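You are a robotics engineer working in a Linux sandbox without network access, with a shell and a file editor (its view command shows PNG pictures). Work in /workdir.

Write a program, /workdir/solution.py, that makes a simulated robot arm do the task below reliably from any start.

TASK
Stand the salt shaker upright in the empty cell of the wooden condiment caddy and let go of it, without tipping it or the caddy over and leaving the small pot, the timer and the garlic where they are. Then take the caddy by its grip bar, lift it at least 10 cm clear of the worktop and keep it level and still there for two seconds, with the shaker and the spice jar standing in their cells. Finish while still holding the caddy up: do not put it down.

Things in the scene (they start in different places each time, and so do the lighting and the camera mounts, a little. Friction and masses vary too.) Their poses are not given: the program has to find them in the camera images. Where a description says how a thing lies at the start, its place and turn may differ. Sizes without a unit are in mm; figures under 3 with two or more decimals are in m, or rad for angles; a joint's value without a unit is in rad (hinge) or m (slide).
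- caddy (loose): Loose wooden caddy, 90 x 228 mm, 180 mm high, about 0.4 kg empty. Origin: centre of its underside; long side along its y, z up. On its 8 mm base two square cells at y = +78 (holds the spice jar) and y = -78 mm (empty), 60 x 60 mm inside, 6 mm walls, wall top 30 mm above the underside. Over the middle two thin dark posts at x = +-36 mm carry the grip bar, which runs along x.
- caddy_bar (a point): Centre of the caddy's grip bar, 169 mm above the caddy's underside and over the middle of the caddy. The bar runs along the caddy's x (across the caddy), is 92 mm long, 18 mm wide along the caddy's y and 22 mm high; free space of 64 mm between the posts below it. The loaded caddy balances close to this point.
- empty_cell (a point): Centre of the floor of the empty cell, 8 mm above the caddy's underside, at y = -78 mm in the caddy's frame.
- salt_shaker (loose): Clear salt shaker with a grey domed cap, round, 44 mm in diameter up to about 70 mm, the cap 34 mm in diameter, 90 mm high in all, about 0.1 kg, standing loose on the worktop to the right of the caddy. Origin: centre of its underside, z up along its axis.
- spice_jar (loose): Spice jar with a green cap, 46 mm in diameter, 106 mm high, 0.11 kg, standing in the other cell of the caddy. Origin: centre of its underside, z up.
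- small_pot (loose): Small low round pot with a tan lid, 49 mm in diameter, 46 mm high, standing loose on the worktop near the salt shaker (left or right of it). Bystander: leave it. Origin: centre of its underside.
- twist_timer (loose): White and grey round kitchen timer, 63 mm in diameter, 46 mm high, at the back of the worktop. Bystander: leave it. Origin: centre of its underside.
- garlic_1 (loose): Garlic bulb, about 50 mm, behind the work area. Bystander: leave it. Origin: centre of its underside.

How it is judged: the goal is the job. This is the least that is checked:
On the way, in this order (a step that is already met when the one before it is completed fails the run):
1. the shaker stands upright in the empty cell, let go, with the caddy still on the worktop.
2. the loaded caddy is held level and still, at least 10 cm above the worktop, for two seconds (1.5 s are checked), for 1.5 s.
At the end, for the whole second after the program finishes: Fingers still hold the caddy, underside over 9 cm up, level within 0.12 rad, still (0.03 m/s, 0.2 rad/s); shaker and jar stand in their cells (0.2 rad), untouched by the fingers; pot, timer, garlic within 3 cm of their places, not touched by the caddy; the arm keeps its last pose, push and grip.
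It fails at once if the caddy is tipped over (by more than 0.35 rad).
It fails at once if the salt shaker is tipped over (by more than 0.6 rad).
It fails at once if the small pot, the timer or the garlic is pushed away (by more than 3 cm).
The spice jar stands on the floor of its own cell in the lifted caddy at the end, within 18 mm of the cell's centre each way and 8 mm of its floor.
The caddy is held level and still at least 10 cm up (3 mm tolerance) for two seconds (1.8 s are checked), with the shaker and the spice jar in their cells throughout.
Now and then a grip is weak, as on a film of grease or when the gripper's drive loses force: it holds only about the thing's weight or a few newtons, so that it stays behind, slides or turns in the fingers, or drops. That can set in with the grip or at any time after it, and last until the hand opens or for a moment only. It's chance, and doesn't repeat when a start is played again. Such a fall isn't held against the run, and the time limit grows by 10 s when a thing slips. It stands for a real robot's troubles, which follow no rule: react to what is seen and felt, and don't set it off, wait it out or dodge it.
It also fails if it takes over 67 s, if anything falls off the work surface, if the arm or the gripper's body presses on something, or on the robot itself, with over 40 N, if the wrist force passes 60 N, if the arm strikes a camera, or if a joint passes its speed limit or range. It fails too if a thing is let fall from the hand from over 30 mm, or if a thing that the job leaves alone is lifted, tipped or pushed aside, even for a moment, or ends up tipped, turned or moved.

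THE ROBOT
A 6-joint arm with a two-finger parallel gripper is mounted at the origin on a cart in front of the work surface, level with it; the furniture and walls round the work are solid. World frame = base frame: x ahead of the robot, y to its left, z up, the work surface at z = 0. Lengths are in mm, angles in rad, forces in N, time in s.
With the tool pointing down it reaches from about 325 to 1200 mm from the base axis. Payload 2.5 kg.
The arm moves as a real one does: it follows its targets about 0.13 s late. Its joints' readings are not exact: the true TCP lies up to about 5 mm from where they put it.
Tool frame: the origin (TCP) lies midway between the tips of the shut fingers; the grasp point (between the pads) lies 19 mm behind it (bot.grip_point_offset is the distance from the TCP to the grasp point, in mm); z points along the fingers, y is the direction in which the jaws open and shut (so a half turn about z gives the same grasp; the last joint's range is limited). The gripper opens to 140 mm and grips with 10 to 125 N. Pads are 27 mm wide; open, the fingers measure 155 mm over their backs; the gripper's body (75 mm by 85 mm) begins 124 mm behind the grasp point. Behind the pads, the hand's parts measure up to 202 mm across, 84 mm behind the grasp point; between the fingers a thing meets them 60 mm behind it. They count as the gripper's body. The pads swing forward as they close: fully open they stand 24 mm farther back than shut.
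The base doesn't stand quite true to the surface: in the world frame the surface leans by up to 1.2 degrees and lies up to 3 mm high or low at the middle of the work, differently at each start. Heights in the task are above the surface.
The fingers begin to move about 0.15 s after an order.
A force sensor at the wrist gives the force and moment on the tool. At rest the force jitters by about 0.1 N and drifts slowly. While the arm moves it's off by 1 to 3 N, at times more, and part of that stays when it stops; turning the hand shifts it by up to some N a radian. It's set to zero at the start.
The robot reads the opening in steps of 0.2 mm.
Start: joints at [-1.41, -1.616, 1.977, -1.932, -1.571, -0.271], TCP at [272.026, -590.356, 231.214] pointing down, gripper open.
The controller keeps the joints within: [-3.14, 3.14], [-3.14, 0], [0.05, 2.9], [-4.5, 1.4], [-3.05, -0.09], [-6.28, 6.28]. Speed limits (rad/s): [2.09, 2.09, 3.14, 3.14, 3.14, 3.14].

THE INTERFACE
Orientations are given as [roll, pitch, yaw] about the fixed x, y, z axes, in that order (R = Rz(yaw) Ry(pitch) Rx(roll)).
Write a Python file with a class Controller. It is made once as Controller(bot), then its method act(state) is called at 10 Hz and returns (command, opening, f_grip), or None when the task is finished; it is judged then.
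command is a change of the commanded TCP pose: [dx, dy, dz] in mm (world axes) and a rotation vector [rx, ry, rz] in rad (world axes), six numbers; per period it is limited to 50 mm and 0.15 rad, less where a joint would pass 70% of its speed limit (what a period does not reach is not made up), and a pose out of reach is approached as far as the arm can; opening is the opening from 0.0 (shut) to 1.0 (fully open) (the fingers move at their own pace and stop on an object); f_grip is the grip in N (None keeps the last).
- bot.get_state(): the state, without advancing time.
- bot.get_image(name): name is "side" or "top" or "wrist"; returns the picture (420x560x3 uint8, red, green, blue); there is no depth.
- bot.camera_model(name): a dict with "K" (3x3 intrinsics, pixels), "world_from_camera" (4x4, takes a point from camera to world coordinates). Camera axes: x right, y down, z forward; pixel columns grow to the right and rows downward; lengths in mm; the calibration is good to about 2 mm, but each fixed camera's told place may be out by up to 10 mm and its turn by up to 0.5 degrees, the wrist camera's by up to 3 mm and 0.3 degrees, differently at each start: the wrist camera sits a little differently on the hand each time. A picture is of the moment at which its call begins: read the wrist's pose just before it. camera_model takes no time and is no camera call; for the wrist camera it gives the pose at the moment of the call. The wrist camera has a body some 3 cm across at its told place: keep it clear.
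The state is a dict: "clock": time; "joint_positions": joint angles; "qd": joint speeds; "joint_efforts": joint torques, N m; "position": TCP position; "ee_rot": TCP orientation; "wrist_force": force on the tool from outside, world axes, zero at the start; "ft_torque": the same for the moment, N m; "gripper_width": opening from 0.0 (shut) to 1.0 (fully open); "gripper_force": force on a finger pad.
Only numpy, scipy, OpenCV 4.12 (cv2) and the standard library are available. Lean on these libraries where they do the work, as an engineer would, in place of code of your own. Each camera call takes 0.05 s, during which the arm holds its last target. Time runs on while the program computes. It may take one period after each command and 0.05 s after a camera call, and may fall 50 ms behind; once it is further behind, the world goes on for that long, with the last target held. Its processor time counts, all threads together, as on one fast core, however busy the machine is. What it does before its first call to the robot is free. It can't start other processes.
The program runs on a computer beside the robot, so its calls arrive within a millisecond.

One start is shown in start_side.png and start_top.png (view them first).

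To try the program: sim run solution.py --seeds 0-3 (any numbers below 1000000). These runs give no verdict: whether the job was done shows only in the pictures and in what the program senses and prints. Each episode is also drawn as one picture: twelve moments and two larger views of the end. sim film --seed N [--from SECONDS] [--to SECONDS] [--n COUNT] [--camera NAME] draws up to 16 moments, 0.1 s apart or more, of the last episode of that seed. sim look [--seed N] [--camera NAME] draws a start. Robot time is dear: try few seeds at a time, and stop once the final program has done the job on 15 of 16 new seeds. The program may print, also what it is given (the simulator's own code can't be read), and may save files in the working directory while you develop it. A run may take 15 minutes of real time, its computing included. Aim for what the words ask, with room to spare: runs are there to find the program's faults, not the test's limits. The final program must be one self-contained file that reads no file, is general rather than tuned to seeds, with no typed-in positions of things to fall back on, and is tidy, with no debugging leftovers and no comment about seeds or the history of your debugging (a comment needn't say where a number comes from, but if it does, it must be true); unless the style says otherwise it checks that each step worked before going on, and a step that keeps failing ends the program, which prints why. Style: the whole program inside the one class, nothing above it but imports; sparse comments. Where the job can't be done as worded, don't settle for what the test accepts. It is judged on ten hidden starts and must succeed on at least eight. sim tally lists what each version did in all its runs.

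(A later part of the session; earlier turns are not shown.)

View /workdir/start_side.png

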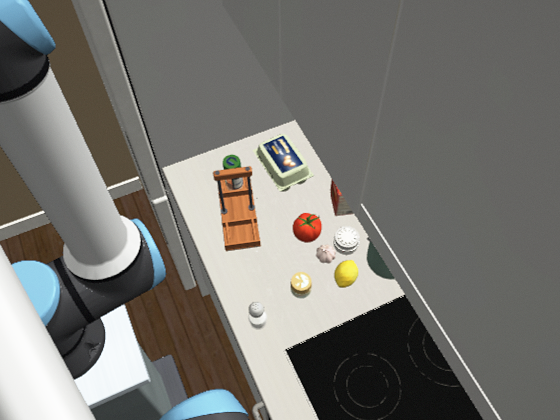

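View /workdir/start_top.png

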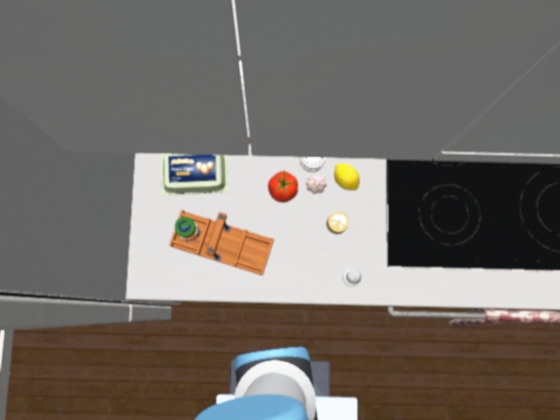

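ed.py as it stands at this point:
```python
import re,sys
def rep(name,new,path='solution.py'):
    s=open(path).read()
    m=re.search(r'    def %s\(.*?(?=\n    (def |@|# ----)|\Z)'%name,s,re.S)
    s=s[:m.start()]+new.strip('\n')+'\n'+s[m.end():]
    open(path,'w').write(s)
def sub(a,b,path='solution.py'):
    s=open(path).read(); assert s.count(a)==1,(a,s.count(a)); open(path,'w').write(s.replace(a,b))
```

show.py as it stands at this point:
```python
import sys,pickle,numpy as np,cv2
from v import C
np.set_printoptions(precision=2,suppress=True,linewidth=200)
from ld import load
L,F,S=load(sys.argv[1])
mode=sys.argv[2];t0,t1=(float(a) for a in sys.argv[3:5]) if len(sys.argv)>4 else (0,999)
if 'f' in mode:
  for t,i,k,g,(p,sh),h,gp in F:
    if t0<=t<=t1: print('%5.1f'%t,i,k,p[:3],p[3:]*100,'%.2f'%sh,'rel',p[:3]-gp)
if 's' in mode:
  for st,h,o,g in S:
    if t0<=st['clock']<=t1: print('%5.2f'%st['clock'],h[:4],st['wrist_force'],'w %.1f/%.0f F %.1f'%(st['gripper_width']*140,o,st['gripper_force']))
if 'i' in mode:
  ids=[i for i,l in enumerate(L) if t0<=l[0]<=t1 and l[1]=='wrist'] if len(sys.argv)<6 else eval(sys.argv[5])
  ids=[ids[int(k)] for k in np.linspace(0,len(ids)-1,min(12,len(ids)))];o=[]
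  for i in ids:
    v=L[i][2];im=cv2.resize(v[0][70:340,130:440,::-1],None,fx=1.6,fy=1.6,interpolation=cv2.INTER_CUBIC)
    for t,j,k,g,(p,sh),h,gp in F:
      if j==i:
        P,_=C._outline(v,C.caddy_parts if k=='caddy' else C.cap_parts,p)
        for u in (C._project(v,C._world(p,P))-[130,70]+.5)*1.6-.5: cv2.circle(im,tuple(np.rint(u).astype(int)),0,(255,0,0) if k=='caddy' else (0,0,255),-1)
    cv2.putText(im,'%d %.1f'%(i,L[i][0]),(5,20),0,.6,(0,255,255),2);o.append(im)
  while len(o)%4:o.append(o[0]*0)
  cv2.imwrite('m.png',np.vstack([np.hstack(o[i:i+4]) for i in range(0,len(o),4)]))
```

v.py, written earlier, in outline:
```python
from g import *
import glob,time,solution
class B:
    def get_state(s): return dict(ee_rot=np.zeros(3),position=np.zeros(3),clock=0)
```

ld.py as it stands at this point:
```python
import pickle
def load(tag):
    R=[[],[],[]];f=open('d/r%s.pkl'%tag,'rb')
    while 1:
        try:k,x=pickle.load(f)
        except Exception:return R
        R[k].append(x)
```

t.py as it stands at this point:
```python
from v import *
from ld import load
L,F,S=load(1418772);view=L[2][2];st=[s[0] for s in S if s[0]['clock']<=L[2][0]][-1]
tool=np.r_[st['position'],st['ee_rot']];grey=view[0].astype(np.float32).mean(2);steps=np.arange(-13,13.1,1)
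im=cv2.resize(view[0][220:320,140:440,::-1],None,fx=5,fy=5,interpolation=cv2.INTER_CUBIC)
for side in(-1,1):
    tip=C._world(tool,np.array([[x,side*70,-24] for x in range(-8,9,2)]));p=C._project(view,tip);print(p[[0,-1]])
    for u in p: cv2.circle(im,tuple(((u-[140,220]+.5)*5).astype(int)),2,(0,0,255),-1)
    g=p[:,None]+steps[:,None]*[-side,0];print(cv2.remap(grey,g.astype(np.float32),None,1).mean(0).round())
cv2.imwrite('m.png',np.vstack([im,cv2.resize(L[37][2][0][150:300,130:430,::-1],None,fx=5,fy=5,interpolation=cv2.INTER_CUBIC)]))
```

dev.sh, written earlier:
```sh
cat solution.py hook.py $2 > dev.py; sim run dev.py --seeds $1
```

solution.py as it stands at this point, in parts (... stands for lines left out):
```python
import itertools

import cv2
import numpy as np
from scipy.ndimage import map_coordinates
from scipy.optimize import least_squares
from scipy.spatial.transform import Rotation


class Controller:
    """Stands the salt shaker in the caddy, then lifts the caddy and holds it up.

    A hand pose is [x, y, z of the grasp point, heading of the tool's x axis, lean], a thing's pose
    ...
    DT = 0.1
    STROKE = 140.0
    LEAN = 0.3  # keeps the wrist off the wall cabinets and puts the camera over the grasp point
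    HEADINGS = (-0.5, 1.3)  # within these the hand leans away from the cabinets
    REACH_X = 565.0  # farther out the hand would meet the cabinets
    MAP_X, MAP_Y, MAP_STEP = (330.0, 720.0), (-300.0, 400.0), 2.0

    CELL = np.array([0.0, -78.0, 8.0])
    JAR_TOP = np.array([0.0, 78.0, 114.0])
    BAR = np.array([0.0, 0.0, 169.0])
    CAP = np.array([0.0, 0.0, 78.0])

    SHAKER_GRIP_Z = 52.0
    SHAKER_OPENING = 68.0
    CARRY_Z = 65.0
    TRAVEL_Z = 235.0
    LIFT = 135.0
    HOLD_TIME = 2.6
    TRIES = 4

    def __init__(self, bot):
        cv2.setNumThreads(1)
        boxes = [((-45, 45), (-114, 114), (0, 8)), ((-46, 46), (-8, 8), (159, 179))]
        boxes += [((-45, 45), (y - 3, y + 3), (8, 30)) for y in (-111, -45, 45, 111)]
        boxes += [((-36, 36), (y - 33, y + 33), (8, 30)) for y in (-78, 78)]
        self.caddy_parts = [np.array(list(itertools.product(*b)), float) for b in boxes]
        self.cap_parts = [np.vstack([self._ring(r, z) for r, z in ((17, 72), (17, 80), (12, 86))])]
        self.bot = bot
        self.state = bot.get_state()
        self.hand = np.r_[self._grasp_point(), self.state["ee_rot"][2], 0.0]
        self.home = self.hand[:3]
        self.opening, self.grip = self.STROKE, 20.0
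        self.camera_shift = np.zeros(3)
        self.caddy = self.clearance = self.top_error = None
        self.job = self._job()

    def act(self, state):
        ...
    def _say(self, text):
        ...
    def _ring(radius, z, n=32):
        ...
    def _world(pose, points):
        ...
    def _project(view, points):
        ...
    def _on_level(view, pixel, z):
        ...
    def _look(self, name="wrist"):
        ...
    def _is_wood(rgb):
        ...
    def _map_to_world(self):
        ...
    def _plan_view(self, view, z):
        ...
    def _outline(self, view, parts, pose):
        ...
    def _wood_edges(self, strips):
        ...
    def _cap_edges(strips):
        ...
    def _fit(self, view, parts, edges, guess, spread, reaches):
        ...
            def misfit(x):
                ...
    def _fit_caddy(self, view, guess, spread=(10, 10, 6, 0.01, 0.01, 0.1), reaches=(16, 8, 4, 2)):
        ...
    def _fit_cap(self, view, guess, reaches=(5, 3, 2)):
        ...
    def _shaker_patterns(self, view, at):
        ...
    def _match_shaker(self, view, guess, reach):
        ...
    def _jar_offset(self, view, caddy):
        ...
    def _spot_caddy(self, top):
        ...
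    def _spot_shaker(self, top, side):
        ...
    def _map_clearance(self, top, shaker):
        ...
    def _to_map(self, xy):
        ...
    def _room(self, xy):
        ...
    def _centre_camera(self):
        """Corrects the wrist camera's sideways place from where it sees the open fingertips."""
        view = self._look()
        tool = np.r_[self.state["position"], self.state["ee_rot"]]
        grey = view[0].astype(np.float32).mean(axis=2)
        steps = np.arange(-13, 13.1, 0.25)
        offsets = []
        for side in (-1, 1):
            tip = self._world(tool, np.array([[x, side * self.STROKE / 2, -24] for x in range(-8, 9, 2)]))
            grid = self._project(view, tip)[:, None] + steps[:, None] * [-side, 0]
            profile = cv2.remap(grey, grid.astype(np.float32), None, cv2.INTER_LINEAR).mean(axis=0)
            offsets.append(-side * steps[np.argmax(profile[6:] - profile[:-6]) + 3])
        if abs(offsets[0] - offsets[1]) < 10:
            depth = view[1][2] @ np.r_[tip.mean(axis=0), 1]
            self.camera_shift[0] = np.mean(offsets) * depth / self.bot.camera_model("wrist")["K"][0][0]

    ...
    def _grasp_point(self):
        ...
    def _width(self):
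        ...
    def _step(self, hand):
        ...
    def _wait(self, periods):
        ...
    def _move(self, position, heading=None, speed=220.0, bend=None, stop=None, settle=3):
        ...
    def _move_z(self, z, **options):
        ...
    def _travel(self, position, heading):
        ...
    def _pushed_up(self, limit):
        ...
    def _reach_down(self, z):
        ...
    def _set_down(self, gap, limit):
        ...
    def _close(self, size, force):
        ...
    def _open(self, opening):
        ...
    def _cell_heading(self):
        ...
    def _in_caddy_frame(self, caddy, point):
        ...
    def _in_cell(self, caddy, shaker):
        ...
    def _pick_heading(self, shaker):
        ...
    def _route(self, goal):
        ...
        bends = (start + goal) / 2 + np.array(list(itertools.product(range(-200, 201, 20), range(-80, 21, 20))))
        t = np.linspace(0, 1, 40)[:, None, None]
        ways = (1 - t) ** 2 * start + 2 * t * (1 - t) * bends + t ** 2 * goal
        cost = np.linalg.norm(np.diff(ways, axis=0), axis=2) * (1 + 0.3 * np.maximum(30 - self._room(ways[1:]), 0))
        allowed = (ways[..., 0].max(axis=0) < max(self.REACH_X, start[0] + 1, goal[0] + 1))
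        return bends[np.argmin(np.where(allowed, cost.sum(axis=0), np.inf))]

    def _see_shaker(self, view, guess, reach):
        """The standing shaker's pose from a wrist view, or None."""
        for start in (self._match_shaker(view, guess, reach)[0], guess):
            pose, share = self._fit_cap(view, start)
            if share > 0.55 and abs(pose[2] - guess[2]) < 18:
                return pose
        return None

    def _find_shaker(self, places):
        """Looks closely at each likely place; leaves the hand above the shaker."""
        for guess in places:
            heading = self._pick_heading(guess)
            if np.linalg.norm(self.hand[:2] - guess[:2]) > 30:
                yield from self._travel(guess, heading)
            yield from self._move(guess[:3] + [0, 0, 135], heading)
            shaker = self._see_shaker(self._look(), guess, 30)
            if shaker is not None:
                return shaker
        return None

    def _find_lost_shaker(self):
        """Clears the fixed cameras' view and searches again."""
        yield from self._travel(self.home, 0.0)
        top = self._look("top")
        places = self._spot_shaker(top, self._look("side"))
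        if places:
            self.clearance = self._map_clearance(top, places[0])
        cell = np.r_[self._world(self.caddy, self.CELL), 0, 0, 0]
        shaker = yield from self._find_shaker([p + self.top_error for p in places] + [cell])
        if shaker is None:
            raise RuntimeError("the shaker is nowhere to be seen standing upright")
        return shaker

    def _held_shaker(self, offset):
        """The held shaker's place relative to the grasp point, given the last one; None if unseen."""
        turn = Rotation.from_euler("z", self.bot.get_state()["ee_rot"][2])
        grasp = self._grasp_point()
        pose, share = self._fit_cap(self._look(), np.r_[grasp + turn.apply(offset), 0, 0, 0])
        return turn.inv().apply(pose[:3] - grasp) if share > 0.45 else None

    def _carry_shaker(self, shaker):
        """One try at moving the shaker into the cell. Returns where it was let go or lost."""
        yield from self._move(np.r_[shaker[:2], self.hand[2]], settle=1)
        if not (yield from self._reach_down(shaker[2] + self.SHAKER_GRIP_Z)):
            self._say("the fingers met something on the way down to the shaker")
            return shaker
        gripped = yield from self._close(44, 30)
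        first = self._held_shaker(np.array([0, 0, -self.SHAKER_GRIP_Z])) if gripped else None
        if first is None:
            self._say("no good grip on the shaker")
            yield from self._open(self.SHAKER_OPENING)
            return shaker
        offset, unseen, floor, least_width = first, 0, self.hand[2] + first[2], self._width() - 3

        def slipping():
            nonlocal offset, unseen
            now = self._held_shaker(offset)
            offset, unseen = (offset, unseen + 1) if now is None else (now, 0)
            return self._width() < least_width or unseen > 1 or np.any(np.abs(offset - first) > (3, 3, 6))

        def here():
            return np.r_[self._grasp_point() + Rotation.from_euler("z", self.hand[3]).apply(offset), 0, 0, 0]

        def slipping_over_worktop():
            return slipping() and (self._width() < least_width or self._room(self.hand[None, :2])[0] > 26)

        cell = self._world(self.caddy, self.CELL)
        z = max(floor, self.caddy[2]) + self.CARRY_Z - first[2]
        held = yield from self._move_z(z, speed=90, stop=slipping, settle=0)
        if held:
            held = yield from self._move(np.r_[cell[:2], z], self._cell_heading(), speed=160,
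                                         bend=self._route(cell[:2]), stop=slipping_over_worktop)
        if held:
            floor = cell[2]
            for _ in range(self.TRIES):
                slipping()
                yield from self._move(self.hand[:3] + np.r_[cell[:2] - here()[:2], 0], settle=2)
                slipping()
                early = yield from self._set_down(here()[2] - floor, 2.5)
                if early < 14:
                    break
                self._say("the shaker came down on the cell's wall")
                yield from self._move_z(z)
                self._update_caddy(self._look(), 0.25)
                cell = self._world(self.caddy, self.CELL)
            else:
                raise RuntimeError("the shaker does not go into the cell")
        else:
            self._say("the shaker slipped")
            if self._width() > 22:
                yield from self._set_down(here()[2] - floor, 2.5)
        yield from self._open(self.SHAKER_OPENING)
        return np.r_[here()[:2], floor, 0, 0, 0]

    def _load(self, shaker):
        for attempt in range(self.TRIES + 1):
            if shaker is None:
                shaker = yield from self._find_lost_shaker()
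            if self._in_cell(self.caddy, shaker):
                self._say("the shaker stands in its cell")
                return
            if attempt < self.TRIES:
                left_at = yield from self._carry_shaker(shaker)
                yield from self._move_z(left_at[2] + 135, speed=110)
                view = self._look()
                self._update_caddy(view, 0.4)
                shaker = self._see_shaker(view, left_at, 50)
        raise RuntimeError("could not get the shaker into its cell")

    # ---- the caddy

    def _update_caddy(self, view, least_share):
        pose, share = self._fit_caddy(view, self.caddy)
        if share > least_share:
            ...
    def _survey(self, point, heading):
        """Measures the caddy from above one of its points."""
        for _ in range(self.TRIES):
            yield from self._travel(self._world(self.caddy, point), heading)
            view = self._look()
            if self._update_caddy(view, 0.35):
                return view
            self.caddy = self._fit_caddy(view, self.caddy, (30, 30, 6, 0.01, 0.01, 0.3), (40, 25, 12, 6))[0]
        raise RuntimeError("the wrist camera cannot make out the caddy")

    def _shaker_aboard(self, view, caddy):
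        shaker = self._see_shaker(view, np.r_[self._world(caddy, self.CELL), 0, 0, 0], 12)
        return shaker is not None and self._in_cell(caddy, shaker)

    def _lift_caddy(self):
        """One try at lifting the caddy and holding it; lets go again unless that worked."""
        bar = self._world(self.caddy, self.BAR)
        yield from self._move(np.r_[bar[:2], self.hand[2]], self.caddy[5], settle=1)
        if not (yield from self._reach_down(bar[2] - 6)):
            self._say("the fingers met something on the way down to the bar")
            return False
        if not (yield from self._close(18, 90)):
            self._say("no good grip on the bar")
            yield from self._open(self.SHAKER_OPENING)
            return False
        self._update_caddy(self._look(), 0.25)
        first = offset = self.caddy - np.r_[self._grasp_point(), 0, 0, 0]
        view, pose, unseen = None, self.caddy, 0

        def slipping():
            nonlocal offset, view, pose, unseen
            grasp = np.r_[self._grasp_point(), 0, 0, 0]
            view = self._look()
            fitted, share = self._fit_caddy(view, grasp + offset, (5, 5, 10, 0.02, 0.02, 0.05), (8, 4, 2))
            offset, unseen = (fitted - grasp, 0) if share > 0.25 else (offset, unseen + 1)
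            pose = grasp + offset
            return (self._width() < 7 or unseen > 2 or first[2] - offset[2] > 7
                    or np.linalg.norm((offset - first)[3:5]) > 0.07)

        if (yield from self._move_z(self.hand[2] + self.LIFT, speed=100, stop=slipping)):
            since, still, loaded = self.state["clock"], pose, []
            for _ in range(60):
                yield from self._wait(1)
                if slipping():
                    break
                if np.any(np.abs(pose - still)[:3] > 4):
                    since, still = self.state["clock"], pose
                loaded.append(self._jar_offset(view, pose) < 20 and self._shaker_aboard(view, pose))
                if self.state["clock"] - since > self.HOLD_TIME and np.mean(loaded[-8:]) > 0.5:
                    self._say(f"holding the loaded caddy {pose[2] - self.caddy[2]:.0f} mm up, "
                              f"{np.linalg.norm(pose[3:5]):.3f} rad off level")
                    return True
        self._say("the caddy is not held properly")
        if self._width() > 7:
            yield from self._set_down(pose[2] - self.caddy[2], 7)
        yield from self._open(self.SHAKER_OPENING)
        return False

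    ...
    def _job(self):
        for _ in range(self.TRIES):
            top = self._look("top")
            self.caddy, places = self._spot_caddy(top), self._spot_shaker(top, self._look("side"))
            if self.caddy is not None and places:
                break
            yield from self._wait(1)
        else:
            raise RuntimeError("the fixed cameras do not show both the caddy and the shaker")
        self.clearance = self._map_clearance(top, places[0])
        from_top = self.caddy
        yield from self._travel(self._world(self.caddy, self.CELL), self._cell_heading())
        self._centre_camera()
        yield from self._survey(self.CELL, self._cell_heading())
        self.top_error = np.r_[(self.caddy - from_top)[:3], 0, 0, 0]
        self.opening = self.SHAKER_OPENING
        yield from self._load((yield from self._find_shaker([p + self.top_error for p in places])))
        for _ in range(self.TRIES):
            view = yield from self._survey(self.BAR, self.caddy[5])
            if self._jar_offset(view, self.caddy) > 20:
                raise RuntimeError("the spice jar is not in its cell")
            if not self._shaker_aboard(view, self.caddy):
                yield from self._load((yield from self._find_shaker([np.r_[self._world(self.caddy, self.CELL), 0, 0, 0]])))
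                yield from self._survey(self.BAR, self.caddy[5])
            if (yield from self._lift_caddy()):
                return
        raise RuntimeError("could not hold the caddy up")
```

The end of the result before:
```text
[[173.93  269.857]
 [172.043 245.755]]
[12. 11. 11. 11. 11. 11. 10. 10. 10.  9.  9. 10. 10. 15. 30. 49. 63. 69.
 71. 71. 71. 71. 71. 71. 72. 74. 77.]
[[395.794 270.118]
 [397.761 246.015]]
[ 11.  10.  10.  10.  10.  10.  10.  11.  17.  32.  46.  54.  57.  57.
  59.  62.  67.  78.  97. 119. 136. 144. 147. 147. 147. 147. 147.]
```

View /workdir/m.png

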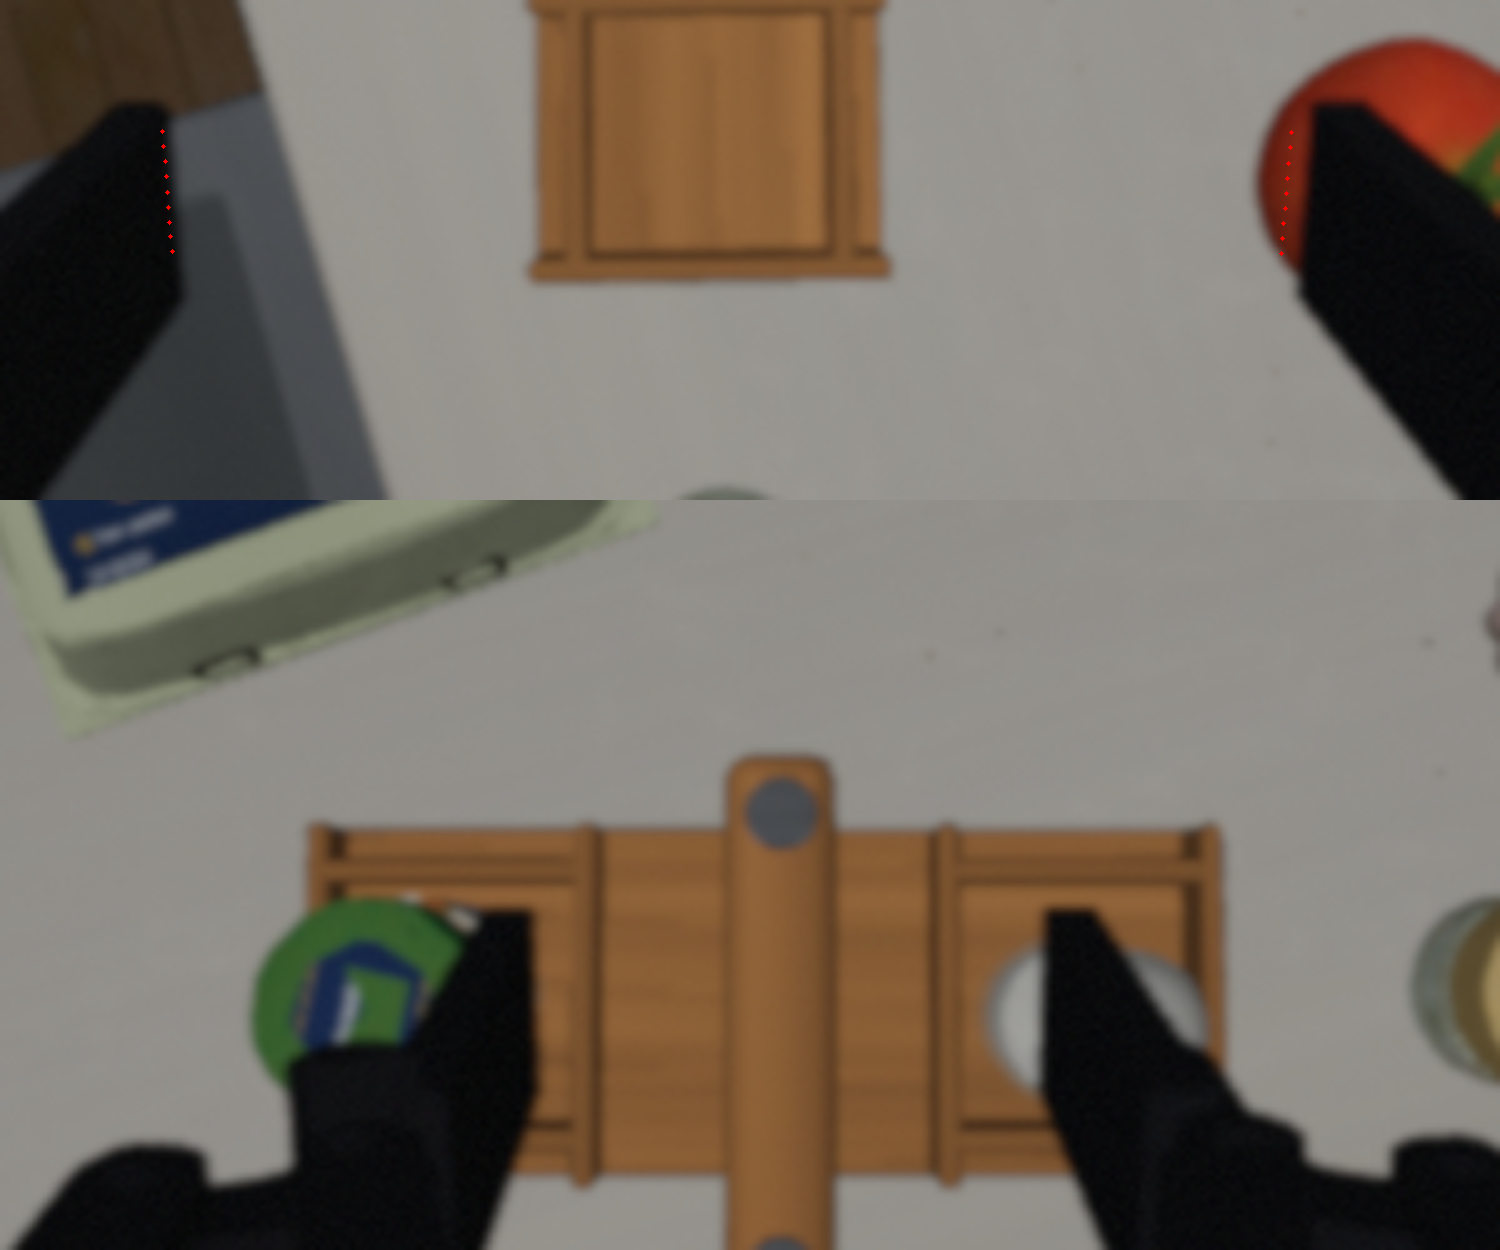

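```bash
cd /workdir; cat > e5.py <<'E'
from ed import *
sub("grey = view[0].astype(np.float32).mean(axis=2)\n        steps","grey = view[0].astype(np.float32).max(axis=2)\n        steps")
sub("steps[np.argmax(profile[6:] - profile[:-6]) + 3])","steps[np.argmax(profile > profile[0] + 12)])")
sub("abs(offsets[0] - offsets[1]) < 10","abs(offsets[0] - offsets[1]) < 12 and abs(np.mean(offsets)) < 8")
sub("        self.bot = bot\n","        self.shaker_parts = self.cap_parts + [np.vstack([self._ring(19.5, z) for z in (5, 40)])]\n        self.bot = bot\n")
rep('_set_down','''
    def _set_down(self, gap, lowest, limit):
        """Lowers what is held until it bears on something; `gap` measures its height above its support.

        Returns the gap that was left at that moment.
        """
        touched = self._pushed_up(limit)
        step = 0.0
        while not touched() and self.hand[2] > lowest:
            ahead = self._grasp_point()[2] - self.hand[2]
            step = np.clip(0.35 * (gap() - ahead - 4), 0.8, min(step + 4, 14))
            yield self._step(self.hand - [0, 0, step, 0, 0])
        yield self._step(np.r_[self.hand[:2], self._grasp_point()[2], self.hand[3:]])
        return gap()
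''')
rep('_in_cell','''
    def _shaker_aboard(self, view, caddy):
        """Whether the shaker stands upright in its cell."""
        cell = np.r_[self._world(caddy, self.CELL), caddy[3:]]
        pose, share = self._fit(view, self.shaker_parts, self._cap_edges, cell, (8, 8, 0, 0, 0, 0), (12, 6, 3, 2))
        return share > 0.4 and np.all(np.abs(self._in_caddy_frame(caddy, pose[:3]) - self.CELL) < 13)
''')
s=open('solution.py').read()
i=s.index('    def _shaker_aboard(self, view, caddy):\n        shaker =');j=s.index('    def _lift_caddy')
open('solution.py','w').write(s[:i]+s[j:])
rep('_find_lost_shaker','''
    def _find_lost_shaker(self):
        """Clears the fixed cameras' view and searches again."""
        yield from self._travel(self.home, 0.0)
        top = self._look("top")
        places = self._spot_shaker(top, self._look("side"))
        if places:
            self.clearance = self._map_clearance(top, places[0])
        shaker = yield from self._find_shaker([p + self.top_error for p in places])
        if shaker is None:
            raise RuntimeError("the shaker is nowhere to be seen standing on the worktop")
        return shaker
''')
rep('_carry_shaker','''
    def _carry_shaker(self, shaker):
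        """One try at moving the shaker into the cell. Returns where it was let go or lost."""
        yield from self._move(np.r_[shaker[:2], self.hand[2]], settle=1)
        if not (yield from self._reach_down(shaker[2] + self.SHAKER_GRIP_Z)):
            self._say("the fingers met something on the way down to the shaker")
            return shaker
        gripped = yield from self._close(44, 20)
        first = self._held_shaker(np.array([0, 0, -self.SHAKER_GRIP_Z])) if gripped else None
        if first is None:
            self._say("no good grip on the shaker")
            yield from self._open(self.SHAKER_OPENING)
            return shaker
        offset, unseen, floor, least_width = first, 0, self.hand[2] + first[2], self._width() - 3

        def slipping():
            nonlocal offset, unseen
            now = self._held_shaker(offset)
            offset, unseen = (offset, unseen + 1) if now is None else (now, 0)
            return self._width() < least_width or unseen > 1 or np.any(np.abs(offset - first) > (3, 3, 6))

        def slipping_over_worktop():
            return slipping() and (self._width() < least_width or self._room(self.hand[None, :2])[0] > 26)

        def here():
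            # The jaws centre the shaker along the tool's y.
            return self._grasp_point() + Rotation.from_euler("z", self.hand[3]).apply(offset * [1, 0, 1])

        def gap():
            slipping()
            return here()[2] - floor

        cell = self._world(self.caddy, self.CELL)
        z = max(floor, self.caddy[2]) + self.CARRY_Z - first[2]
        held = yield from self._move_z(z, speed=100, stop=slipping, settle=0)
        if held:
            held = yield from self._move(np.r_[cell[:2], z], self._cell_heading(), speed=180,
                                         bend=self._route(cell[:2]), stop=slipping_over_worktop, settle=2)
        if held:
            floor = cell[2]
            for _ in range(self.TRIES):
                slipping()
                yield from self._move(self.hand[:3] + np.r_[cell[:2] - here()[:2], 0], settle=1)
                if (yield from self._set_down(gap, floor - first[2] - 8, 4)) < 14:
                    break
                self._say("the shaker came down on the cell's wall")
                yield from self._move_z(z)
                self._update_caddy(self._look(), 0.25)
                cell = self._world(self.caddy, self.CELL)
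            else:
                raise RuntimeError("the shaker does not go into the cell")
        else:
            self._say("the shaker slipped")
            if self._width() > 22:
                yield from self._set_down(gap, floor - first[2] - 8, 4)
        yield from self._open(self.SHAKER_OPENING)
        return np.r_[here()[:2], floor, 0, 0, 0]
''')
rep('_load','''
    def _load(self, shaker):
        for _ in range(self.TRIES):
            if shaker is None:
                shaker = yield from self._find_lost_shaker()
            left_at = yield from self._carry_shaker(shaker)
            yield from self._move_z(left_at[2] + 135, speed=110)
            view = self._look()
            self._update_caddy(view, 0.4)
            if self._shaker_aboard(view, self.caddy):
                self._say("the shaker stands in its cell")
                return
            shaker = self._see_shaker(view, left_at, 50)
        raise RuntimeError("could not get the shaker into its cell")
''')
sub('''        for _ in range(self.TRIES):
            yield from self._travel(self._world(self.caddy, point), heading)
            view = self._look()
''','''        for _ in range(self.TRIES):
            if self.hand[2] < self.TRAVEL_Z - 20:
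                yield from self._move_z(self.TRAVEL_Z, settle=0)
            self.opening = self.STROKE
            yield from self._travel(self._world(self.caddy, point), heading)
            self._centre_camera()
            view = self._look()
''')
sub("self.camera_shift[0] = np.mean","self.camera_shift[0] += np.mean")
sub('''        yield from self._travel(self._world(self.caddy, self.CELL), self._cell_heading())
        self._centre_camera()
''','')
sub('''        self.opening = self.SHAKER_OPENING
        yield from self._load(''','''        yield from self._load(''')
sub('''        for guess in places:
            heading''','''        self.opening = self.SHAKER_OPENING
        for guess in places:
            heading''')
sub('''                yield from self._load((yield from self._find_shaker([np.r_[self._world(self.caddy, self.CELL), 0, 0, 0]])))
''','''                view = yield from self._survey(self.CELL, self._cell_heading())
                if not self._shaker_aboard(view, self.caddy):
                    yield from self._load(None)
''')
sub('''        yield from self._move(np.r_[bar[:2], self.hand[2]], self.caddy[5], settle=1)
''','''        self.opening = self.BAR_OPENING
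        yield from self._move(np.r_[bar[:2], self.hand[2]], self.caddy[5], settle=4)
''')
sub('''bar")
            yield from self._open(self.SHAKER_OPENING)''','''bar")
            yield from self._open(self.BAR_OPENING)''')
sub('''            yield from self._set_down(pose[2] - self.caddy[2], 7)
        yield from self._open(self.SHAKER_OPENING)''','''            yield from self._set_down(gap, bar[2] - 14, 10)
        yield from self._open(self.BAR_OPENING)''')
sub('''        if (yield from self._move_z(self.hand[2] + self.LIFT''','''        def gap():
            slipping()
            return pose[2] - self.caddy[2]

        if (yield from self._move_z(self.hand[2] + self.LIFT''')
sub("    LIFT = 135.0\n","    BAR_OPENING = 52.0\n    LIFT = 135.0\n")
E
python3 e5.py; sh dev.sh 0;  python3 show.py 1418772 f 0 11; python3 show.py 1418772 fsi 17 99
```

View /workdir/m.png

```text
seed 0: ran (25.1 s)
  peaks (forces smoothed over 0.04 s; joint_speed as a share of its limit): {'wrist_N': 59.07, 'joint_speed': 0.3}
  printed:
    tag 1418772
     15.4 s  the shaker came down on the cell's wall
     18.0 s  the shaker came down on the cell's wall
     20.4 s  the shaker came down on the cell's wall
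     22.9 s  the shaker came down on the cell's wall
     23.8 s  giving up: the shaker does not go into the cell
    shift [1.799 0.    0.   ] toperr [-7.079  1.162 -0.405  0.     0.     0.   ]
seed 0 drawn, picture: /workdir/pics/film_25_0.png
1 run
  0.0 0 caddy [498.44 159.02   0.  ] [  0.     0.   -30.08] 0.88 rel [ 226.42  749.39 -250.01]
  3.8 3 caddy [491.36 160.18  -0.4 ] [  0.25   0.84 -28.8 ] 0.77 rel [  16.04   75.68 -235.38]
  6.8 4 cap [ 409.76 -139.72    0.27] [0. 0. 0.] 0.94 rel [   4.85   -1.46 -134.34]
 10.1 5 cap [ 410.21 -140.52   -0.37] [0. 0. 0.] 0.70 rel [  0.31  -0.66 -52.83]
 10.2 6 cap [ 409.97 -140.35   -0.14] [0. 0. 0.] 0.68 rel [  0.3   -0.74 -53.76]
 10.3 7 cap [ 409.86 -140.17    3.35] [0. 0. 0.] 0.70 rel [  0.27  -0.64 -55.78]
 10.5 8 cap [ 409.91 -140.24   12.22] [0. 0. 0.] 0.68 rel [  0.28  -0.69 -57.39]
 10.7 9 cap [ 409.96 -140.31   24.91] [0. 0. 0.] 0.71 rel [  0.29  -0.67 -58.17]
 10.8 10 cap [ 410.04 -140.39   39.05] [0. 0. 0.] 0.68 rel [  0.32  -0.7  -57.86]
 10.9 11 cap [ 410.05 -140.41   51.73] [0. 0. 0.] 0.70 rel [  0.31  -0.69 -56.59]
 17.0 44 cap [472.66  86.04  73.14] [0. 0. 0.] 0.54 rel [  0.85   2.32 -36.94]
 17.1 45 cap [472.56  86.02  65.27] [0. 0. 0.] 0.56 rel [  0.67   2.34 -35.28]
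 17.3 46 cap [472.56  86.05  54.14] [0. 0. 0.] 0.52 rel [  0.66   2.36 -33.94]
 17.4 47 cap [472.5   86.07  40.15] [0. 0. 0.] 0.49 rel [  0.83   2.3  -36.59]
 17.6 48 cap [472.46  86.1   31.56] [0. 0. 0.] 0.59 rel [  0.83   2.29 -37.63]
 17.8 49 cap [472.54  86.12  25.96] [0. 0. 0.] 0.57 rel [  0.91   2.32 -38.05]
 18.0 50 cap [474.48  85.69  24.23] [0. 0. 0.] 0.53 rel [  0.97   2.38 -38.03]
 18.9 51 caddy [493.9  160.12   0.72] [  0.19   0.79 -26.28] 0.58 rel [  22.25   76.35 -116.61]
 18.9 52 cap [472.56  86.07  77.93] [0. 0. 0.] 0.49 rel [  0.94   2.26 -39.41]
 19.1 53 cap [473.6   85.04  78.15] [0. 0. 0.] 0.51 rel [  0.78   2.48 -39.21]
 19.3 54 cap [473.96  84.69  77.72] [0. 0. 0.] 0.50 rel [  0.89   2.33 -37.84]
 19.4 55 cap [474.05  84.63  73.43] [0. 0. 0.] 0.50 rel [  0.89   2.3  -36.64]
 19.6 56 cap [474.07  84.62  65.18] [0. 0. 0.] 0.55 rel [  0.81   2.33 -35.36]
 19.8 57 cap [473.89  84.63  53.7 ] [0. 0. 0.] 0.55 rel [  0.66   2.34 -34.38]
 19.9 58 cap [473.55  84.7   41.68] [0. 0. 0.] 0.51 rel [  0.51   2.32 -35.18]
 20.1 59 cap [473.83  84.73  31.69] [0. 0. 0.] 0.46 rel [  0.8    2.36 -37.41]
 20.2 60 cap [473.84  84.73  25.6 ] [0. 0. 0.] 0.50 rel [  0.85   2.36 -38.11]
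 20.4 61 cap [475.91  84.3   24.04] [0. 0. 0.] 0.47 rel [  0.94   2.4  -38.15]
 21.3 62 caddy [495.15 161.39   0.77] [  0.95   0.78 -25.1 ] 0.59 rel [  22.12   79.02 -116.57]
 21.3 63 cap [473.95  84.62  77.91] [0. 0. 0.] 0.55 rel [  0.95   2.23 -39.44]
 21.6 64 cap [475.44  85.43  78.06] [0. 0. 0.] 0.48 rel [  0.62   2.14 -39.27]
 21.8 65 cap [476.13  85.64  77.45] [0. 0. 0.] 0.50 rel [  0.94   2.26 -38.13]
 21.9 66 cap [476.13  85.69  73.12] [0. 0. 0.] 0.54 rel [  0.84   2.32 -36.95]
 22.1 67 cap [476.08  85.66  65.39] [0. 0. 0.] 0.54 rel [  0.69   2.34 -35.16]
 22.2 68 cap [476.06  85.66  53.65] [0. 0. 0.] 0.52 rel [  0.67   2.33 -34.43]
 22.4 69 cap [476.04  85.75  40.36] [0. 0. 0.] 0.45 rel [  0.87   2.34 -36.43]
 22.5 70 cap [476.03  85.75  31.87] [0. 0. 0.] 0.56 rel [  0.92   2.32 -37.34]
 22.6 71 cap [476.02  85.74  25.74] [0. 0. 0.] 0.57 rel [  0.89   2.33 -38.25]
 22.9 72 cap [477.94  85.33  23.92] [0. 0. 0.] 0.54 rel [  0.99   2.33 -38.28]
 23.8 73 caddy [495.99 161.4    0.91] [  0.94   0.76 -23.95] 0.56 rel [  20.84   77.99 -116.43]
17.00 [471.7   83.78 105.43   1.28] [-1.98 -3.42 -0.87] w 38.9/0 F 19.5
17.15 [471.7   83.78  93.43   1.28] [-2.36 -2.21  0.35] w 38.9/0 F 19.5
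17.30 [471.7   83.78  79.96   1.28] [-3.12 -2.6  -0.8 ] w 38.9/0 F 19.5
17.45 [471.7   83.78  71.27   1.28] [-2.62 -3.39 -2.36] w 38.9/0 F 19.5
17.60 [471.7   83.78  65.64   1.28] [-2.27 -2.45 -3.01] w 38.9/0 F 19.5
17.75 [471.7   83.78  61.45   1.28] [-2.46 -2.72 -1.73] w 38.9/0 F 19.5
17.90 [471.7   83.78  58.43   1.28] [-11.9   -3.56  33.07] w 38.9/0 F 24.4
18.00 [471.7   83.78  62.1    1.28] [-15.    -2.3   47.37] w 38.9/0 F 26.2
18.15 [471.7   83.78  67.39   1.28] [-2.74 -2.86 -3.05] w 38.9/0 F 19.5
18.25 [471.7   83.78  81.22   1.28] [-3.5  -3.93 -4.09] w 38.9/0 F 19.5
18.35 [471.7   83.78  98.32   1.28] [-1.44 -2.98 -1.62] w 38.9/0 F 19.5
18.45 [471.7   83.78 112.15   1.28] [-2.88 -2.77 -1.43] w 38.9/0 F 19.5
18.55 [471.7   83.78 117.43   1.28] [-2.98 -2.7   0.35] w 38.9/0 F 19.5
18.65 [471.7   83.78 117.43   1.28] [-2.46 -2.38 -1.75] w 38.9/0 F 19.5
18.75 [471.7   83.78 117.43   1.28] [-2.27 -3.01 -1.75] w 38.9/0 F 19.5
18.85 [471.7   83.78 117.43   1.28] [-2.24 -2.77 -2.1 ] w 38.9/0 F 19.5
19.05 [473.07  82.38 117.43   1.28] [-2.11 -3.01 -2.07] w 38.9/0 F 19.5
19.15 [473.07  82.38 117.43   1.28] [-1.9  -3.29 -1.84] w 38.9/0 F 19.5
19.30 [473.07  82.38 113.43   1.28] [-2.63 -2.77 -1.42] w 38.9/0 F 19.5
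19.45 [473.07  82.38 105.43   1.28] [-2.56 -2.34 -0.86] w 38.9/0 F 19.5
19.60 [473.07  82.38  93.43   1.28] [-1.25 -2.28 -1.29] w 38.9/0 F 19.5
19.75 [473.07  82.38  80.01   1.28] [-2.88 -3.28 -0.36] w 38.9/0 F 19.5
19.90 [473.07  82.38  71.44   1.28] [-3.41 -3.47 -1.32] w 38.9/0 F 19.5
20.05 [473.07  82.38  65.21   1.28] [-2.29 -3.35 -2.18] w 38.9/0 F 19.5
20.20 [473.07  82.38  61.21   1.28] [-2.07 -3.23 -1.24] w 38.9/0 F 19.5
20.35 [473.07  82.38  58.28   1.28] [-13.09  -4.32  36.51] w 38.9/0 F 24.8
20.45 [473.07  82.38  62.     1.28] [-15.39  -2.48  49.2 ] w 38.9/0 F 26.5
20.60 [473.07  82.38  67.29   1.28] [-1.49 -2.94 -2.87] w 38.9/0 F 19.5
20.70 [473.07  82.38  81.15   1.28] [-1.28 -2.88 -4.43] w 38.9/0 F 19.5
20.80 [473.07  82.38  98.28   1.28] [-2.69 -3.8  -2.39] w 38.9/0 F 19.5
20.90 [473.07  82.38 112.14   1.28] [-2.04 -3.22 -3.14] w 38.9/0 F 19.5
21.00 [473.07  82.38 117.43   1.28] [-2.85 -3.52 -0.58] w 38.9/0 F 19.5
21.10 [473.07  82.38 117.43   1.28] [-1.35 -2.87 -0.62] w 38.9/0 F 19.5
21.20 [473.07  82.38 117.43   1.28] [-1.99 -2.9  -1.24] w 38.9/0 F 19.5
21.30 [473.07  82.38 117.43   1.28] [-2.11 -2.43 -1.7 ] w 38.9/0 F 19.5
21.50 [475.2   83.42 117.43   1.28] [-2.42 -2.8  -1.92] w 38.9/0 F 19.5
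21.60 [475.2   83.42 117.43   1.28] [-1.52 -2.65 -1.8 ] w 38.9/0 F 19.5
21.75 [475.2   83.42 113.43   1.28] [-1.83 -1.91 -1.46] w 38.9/0 F 19.5
21.90 [475.2   83.42 105.43   1.28] [-2.12 -2.89 -0.3 ] w 38.9/0 F 19.5
22.05 [475.2   83.42  93.43   1.28] [-2.23 -2.95 -0.27] w 38.9/0 F 19.5
22.20 [475.2   83.42  79.93   1.28] [-2.13 -2.55 -1.51] w 38.9/0 F 19.5
22.35 [475.2   83.42  71.4    1.28] [-2.32 -1.91 -1.8 ] w 38.9/0 F 19.5
22.50 [475.2   83.42  65.62   1.28] [-2.37 -2.92 -1.14] w 38.9/0 F 19.5
22.65 [475.2   83.42  61.39   1.28] [-2.7  -3.07 -1.35] w 38.9/0 F 19.5
22.80 [475.2   83.42  58.49   1.28] [-11.96  -3.94  33.26] w 38.9/0 F 24.4
22.90 [475.2   83.42  62.06   1.28] [-14.9   -2.01  46.79] w 38.9/0 F 26.1
23.05 [475.2   83.42  67.35   1.28] [-3.21 -3.3  -1.87] w 38.9/0 F 19.5
23.15 [475.2   83.42  81.19   1.28] [-2.31 -2.17 -3.09] w 38.9/0 F 19.5
23.25 [475.2   83.42  98.3    1.28] [-2.27 -3.05 -2.12] w 38.9/0 F 19.5
23.35 [475.2   83.42 112.14   1.28] [-1.61 -2.31 -1.58] w 38.9/0 F 19.5
23.45 [475.2   83.42 117.43   1.28] [-2.8  -2.8  -0.16] w 38.9/0 F 19.5
23.55 [475.2   83.42 117.43   1.28] [-1.28 -2.68 -0.89] w 38.9/0 F 19.5
23.65 [475.2   83.42 117.43   1.28] [-2.31 -3.53 -1.98] w 38.9/0 F 19.5
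23.75 [475.2   83.42 117.43   1.28] [-2.36 -3.17 -1.91] w 38.9/0 F 19.5
```

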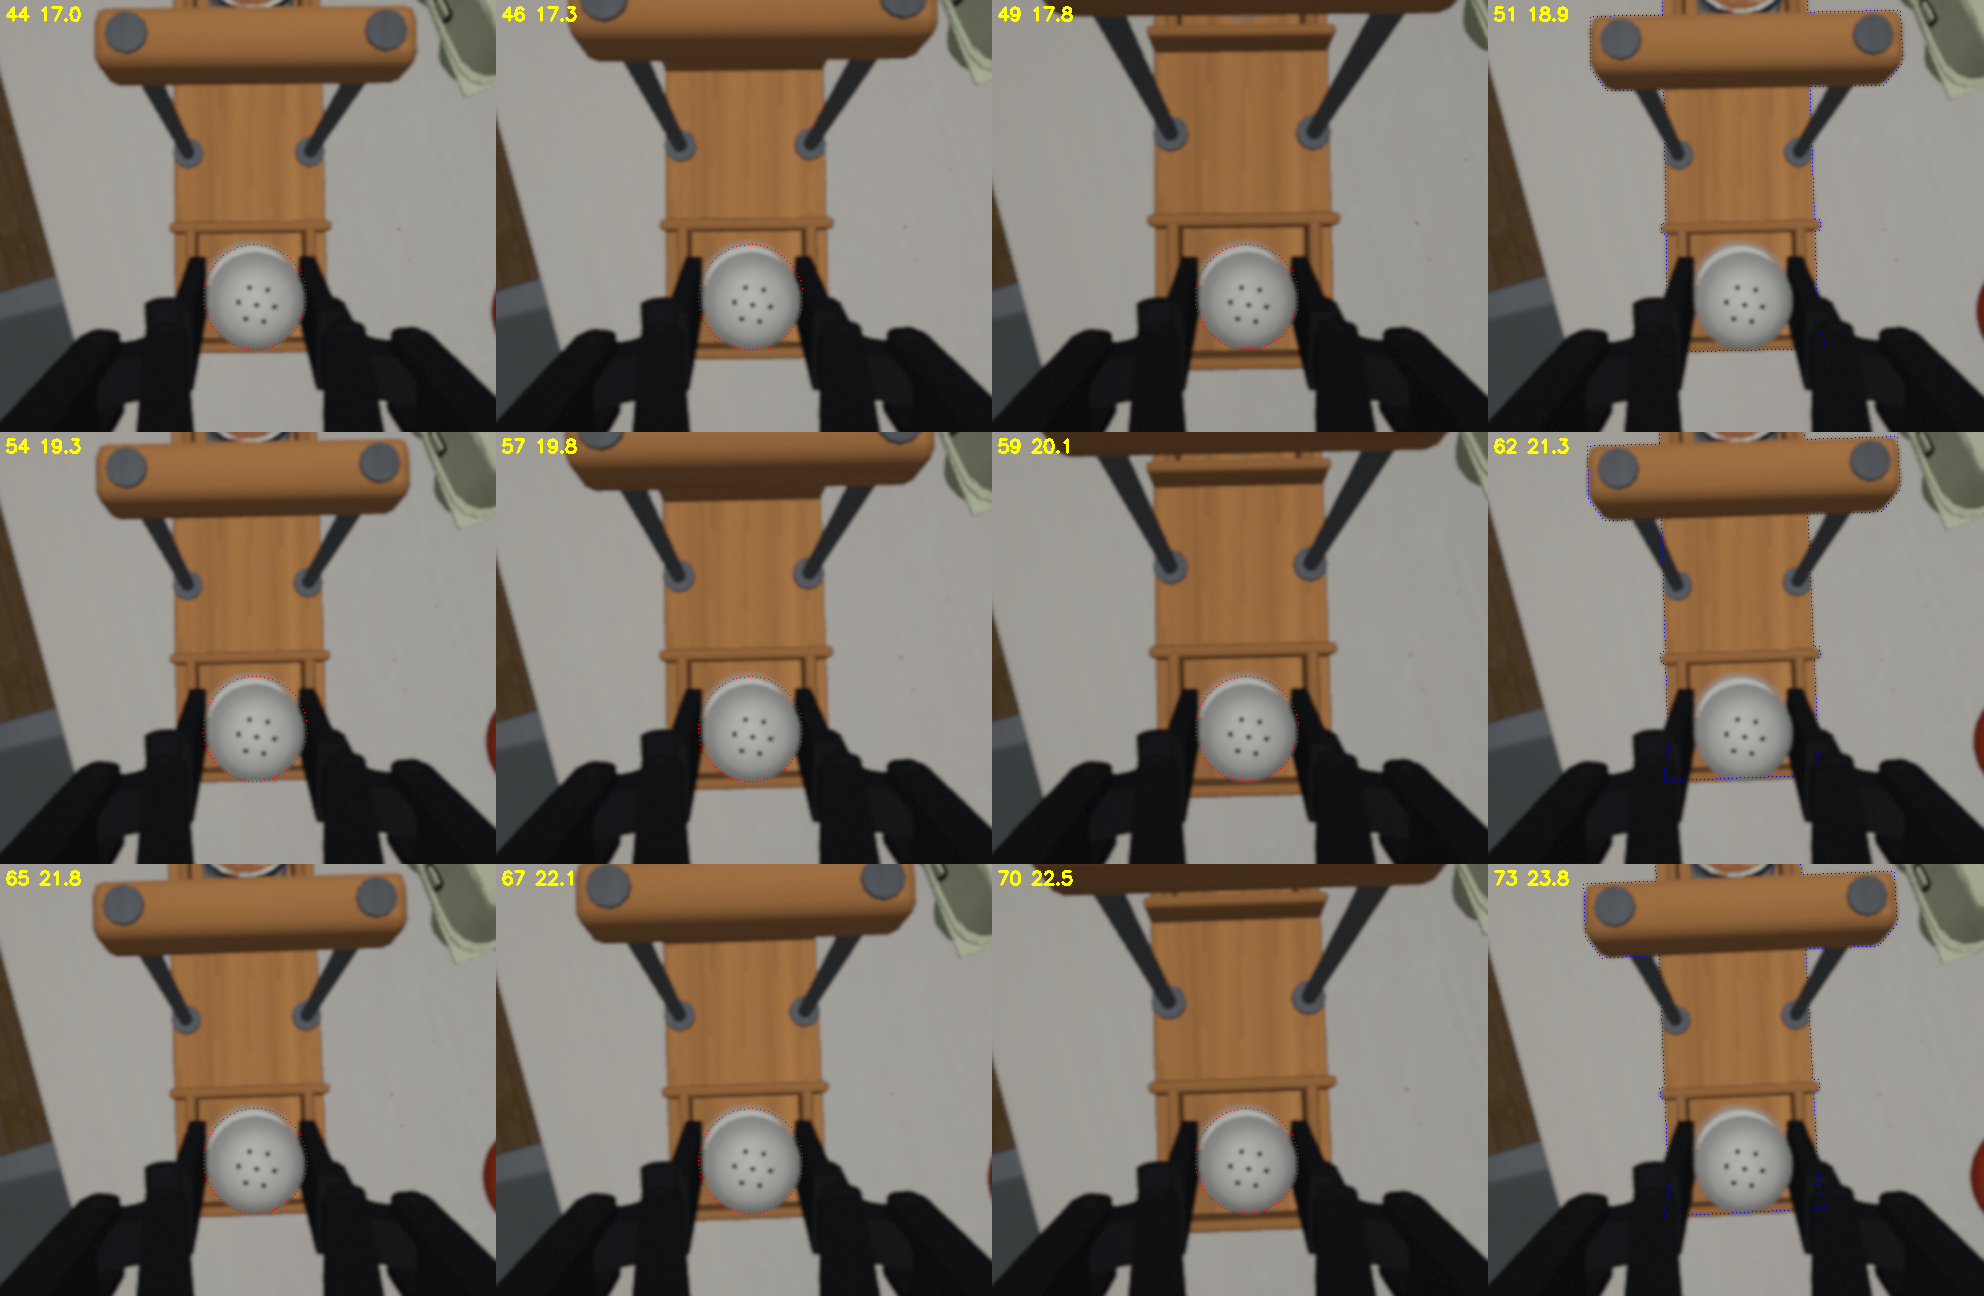

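```bash
cd /workdir; cat > e6.py <<'E'
from ed import *
rep('_fit_cap','''
    def _see_shaker(self, view, guess, reach):
        """The upright shaker's position near a guess, from the ring of six holes in its cap, or None."""
        top = guess + self.HOLES
        centre, aside = self._project(view, np.array([top, top + [self.HOLE_RING, 0, 0]]))
        ring = np.linalg.norm(aside - centre)
        half = ring * (reach / self.HOLE_RING + 2)
        (u0, v0), (u1, v1) = (np.maximum(centre + h, 0).astype(int) for h in (-half, half))
        grey = view[0][v0:v1, u0:u1].astype(np.float32).mean(axis=2)
        if min(grey.shape) < 4 * ring:
            return None
        grey = cv2.GaussianBlur(cv2.resize(grey, None, fx=3, fy=3, interpolation=cv2.INTER_CUBIC), (0, 0), 1.5)
        size = 2 * int(0.9 * ring + 2) + 1
        filled = cv2.morphologyEx(grey, cv2.MORPH_CLOSE, np.ones((size, size)))
        depth = (filled - grey) / (filled + 30)
        v, u = np.nonzero((depth == cv2.dilate(depth, np.ones((size, size)))) & (depth > 0.02))
        if len(u) < 7:
            return None
        spots = np.c_[u, v]
        distance, nearest = KDTree(spots).query(spots, 7)
        radius = distance[:, 1:].mean(axis=1)
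        flaw = (np.ptp(distance[:, 1:], axis=1) + 3 * np.linalg.norm(spots[nearest].mean(axis=1) - spots, axis=1)) / radius
        flaw[np.abs(radius / (3 * ring) - 1) > 0.25] = np.inf
        if flaw.min() > 0.45:
            return None
        holes = []
        for spot in spots[nearest[flaw.argmin(), 1:]].astype(float):
            patch = cv2.getRectSubPix(depth, (size, size), spot)
            m = cv2.moments(np.maximum(patch - 0.4 * patch[size // 2, size // 2], 0))
            pixel = (spot - size // 2 + np.array([m["m10"], m["m01"]]) / m["m00"] - 1) / 3 + (u0, v0)
            holes.append(self._on_level(view, pixel, top[2]))
        middle = np.mean(holes, axis=0)
        camera = -np.linalg.solve(view[1][:, :3], view[1][:, 3])
        scale = self.HOLE_RING / np.linalg.norm(holes - middle, axis=1).mean()
        return camera + (middle - camera) * scale - self.HOLES
''')
sub("    CAP = np.array([0.0, 0.0, 78.0])\n","    CAP = np.array([0.0, 0.0, 78.0])\n    HOLES, HOLE_RING = np.array([0.0, 0.0, 89.0]), 6.0\n")
sub("from scipy.spatial.transform","from scipy.spatial import KDTree\nfrom scipy.spatial.transform")
s=open('solution.py').read()
i=s.index('    def _see_shaker(self, view, guess, reach):\n        """The standing');j=s.index('    def _find_shaker')
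open('solution.py','w').write(s[:i]+s[j:])
E
python3 e6.py; cat > t.py <<'E'
from v import *
from ld import load
L,F,S=load(1418772)
for t,i,k,g,(p,sh),h,gp in F[:50]:
    if k=='cap':
        t0=time.time();q=C._see_shaker(L[i][2],p[:3],15 if i>4 else 50);print(i,p[:3],q,None if q is None else q-gp,round(time.time()-t0,3))
L=pickle.load(open('d/w0.pkl','rb'))
for i in(2,3,5): print(C._see_shaker(V(*L[i][1:3]),np.array([415,-145,0.]),30))
E
python3 t.py
```

```text
4 [ 409.765 -139.72     0.272] [ 409.394 -140.       3.366] [   4.482   -1.737 -131.25 ] 0.005
5 [ 410.207 -140.521   -0.374] [ 409.74  -140.898    1.271] [ -0.155  -1.032 -51.182] 0.002
6 [ 409.967 -140.347   -0.143] [ 409.41  -140.728    1.39 ] [ -0.261  -1.118 -52.231] 0.002
7 [ 409.864 -140.166    3.35 ] [ 409.304 -140.576    4.594] [ -0.288  -1.046 -54.539] 0.002
8 [ 409.911 -140.239   12.217] [ 409.338 -140.629   13.354] [ -0.295  -1.082 -56.252] 0.002
9 [ 409.962 -140.309   24.915] [ 409.404 -140.709   26.154] [ -0.27   -1.067 -56.932] 0.002
10 [ 410.043 -140.387   39.051] [ 409.465 -140.771   40.303] [ -0.253  -1.082 -56.609] 0.002
11 [ 410.054 -140.409   51.728] [ 409.489 -140.796   53.023] [ -0.253  -1.078 -55.299] 0.002
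12 [ 410.076 -140.428   60.52 ] [ 409.513 -140.787   61.956] [ -0.252  -1.026 -53.13 ] 0.002
13 [ 410.345 -140.068   63.955] [ 409.788 -140.447   65.302] [ -0.977  -1.549 -51.887] 0.002
14 [ 412.839 -137.771   64.47 ] [ 412.276 -138.158   65.736] [ -2.387  -2.85  -51.603] 0.002
15 [ 419.157 -132.059   64.533] [ 418.596 -132.455   65.787] [ -3.698  -4.199 -51.56 ] 0.001
16 [ 428.823 -122.811   64.456] [ 428.297 -123.245   66.084] [ -4.654  -5.426 -51.313] 0.001
17 [ 440.858 -110.408   64.646] [ 440.325 -110.812   66.012] [ -5.106  -6.554 -51.391] 0.002
18 [453.925 -95.085  64.67 ] [453.42  -95.551  66.024] [ -5.033  -7.519 -51.387] 0.001
19 [466.682 -77.472  64.667] [466.21  -77.98   65.988] [ -4.451  -8.228 -51.411] 0.001
20 [477.822 -58.109  64.502] [477.428 -58.687  65.577] [ -3.483  -8.698 -51.788] 0.001
21 [486.573 -37.804  64.27 ] [486.154 -38.338  65.83 ] [ -2.179  -8.904 -51.518] 0.001
22 [491.893 -16.95   64.697] [491.686 -17.63   65.761] [ -0.789  -8.784 -51.563] 0.001
23 [494.1     3.389  64.359] [493.854   2.739  65.781] [  0.512  -8.423 -51.539] 0.002
24 [493.107  22.723  64.552] [492.921  22.049  65.828] [  1.58   -7.77  -51.555] 0.002
25 [489.674  40.326  64.578] [489.54   39.64   65.775] [  2.329  -6.916 -51.576] 0.002
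26 [484.701  55.59   64.388] [484.623  54.915  65.774] [  2.657  -5.831 -51.545] 0.002
27 [479.315  68.059  64.331] [479.287  67.386  65.7  ] [  2.538  -4.558 -51.664] 0.002
28 [474.638  77.302  65.143] [474.569  76.584  65.692] [  2.088  -3.207 -51.64 ] 0.002
29 [471.683  85.181  78.788] [471.356  82.206  65.701] [  1.331  -1.767 -51.635] 0.002
30 [470.128  87.599  78.42 ] [469.915  84.591  65.672] [  0.721  -0.751 -51.688] 0.002
31 [469.741  85.937  78.826] [469.412  82.94   65.692] [  0.76   -0.372 -51.664] 0.002
32 [469.614  85.329  78.11 ] [469.351  82.319  65.12 ] [  0.703  -0.689 -50.461] 0.002
33 [469.591  85.196  73.936] [469.368  82.255  60.997] [  0.642  -0.695 -49.076] 0.002
34 [469.578  85.272  65.644] [469.394  82.242  52.931] [  0.589  -0.678 -47.593] 0.002
35 [469.455  85.249  54.186] [469.371  82.242  41.164] [  0.574  -0.702 -46.855] 0.002
36 [469.149  85.305  42.048] [469.216  82.306  28.61 ] [  0.611  -0.698 -48.045] 0.002
37 [469.507  85.326  31.785] [469.194  82.312  19.671] [  0.628  -0.698 -49.113] 0.002
38 [469.472  85.324  25.462] [469.189  82.31   13.352] [  0.651  -0.704 -50.027] 0.002
39 [471.724  84.901  24.05 ] [471.477  81.68   11.384] [  0.772  -0.829 -50.812] 0.002
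41 [469.486  85.305  78.206] [469.264  82.492  66.215] [  0.704  -0.535 -51.136] 0.002
42 [471.982  85.961  78.161] [471.817  83.132  66.345] [  0.413  -0.586 -51.031] 0.002
43 [472.529  86.06   77.383] [472.352  83.229  65.76 ] [  0.635  -0.492 -49.848] 0.002
44 [472.658  86.039  73.142] [472.428  83.224  61.621] [  0.621  -0.497 -48.461] 0.002
45 [472.562  86.018  65.271] [472.461  83.213  53.568] [  0.567  -0.466 -46.983] 0.002
46 [472.558  86.055  54.141] [472.439  83.224  41.903] [  0.542  -0.468 -46.182] 0.002
47 [472.503  86.067  40.145] [472.281  83.294  29.41 ] [  0.609  -0.468 -47.324] 0.002
48 [472.457  86.096  31.556] [472.248  83.31   20.68 ] [  0.617  -0.497 -48.504] 0.002
49 [472.537  86.119  25.958] [472.27   83.306  14.921] [  0.644  -0.492 -49.085] 0.002
50 [474.484  85.694  24.23 ] [474.25   82.507  11.492] [  0.734  -0.807 -50.767] 0.002
[ 409.525 -143.475   12.815]
None
None
```

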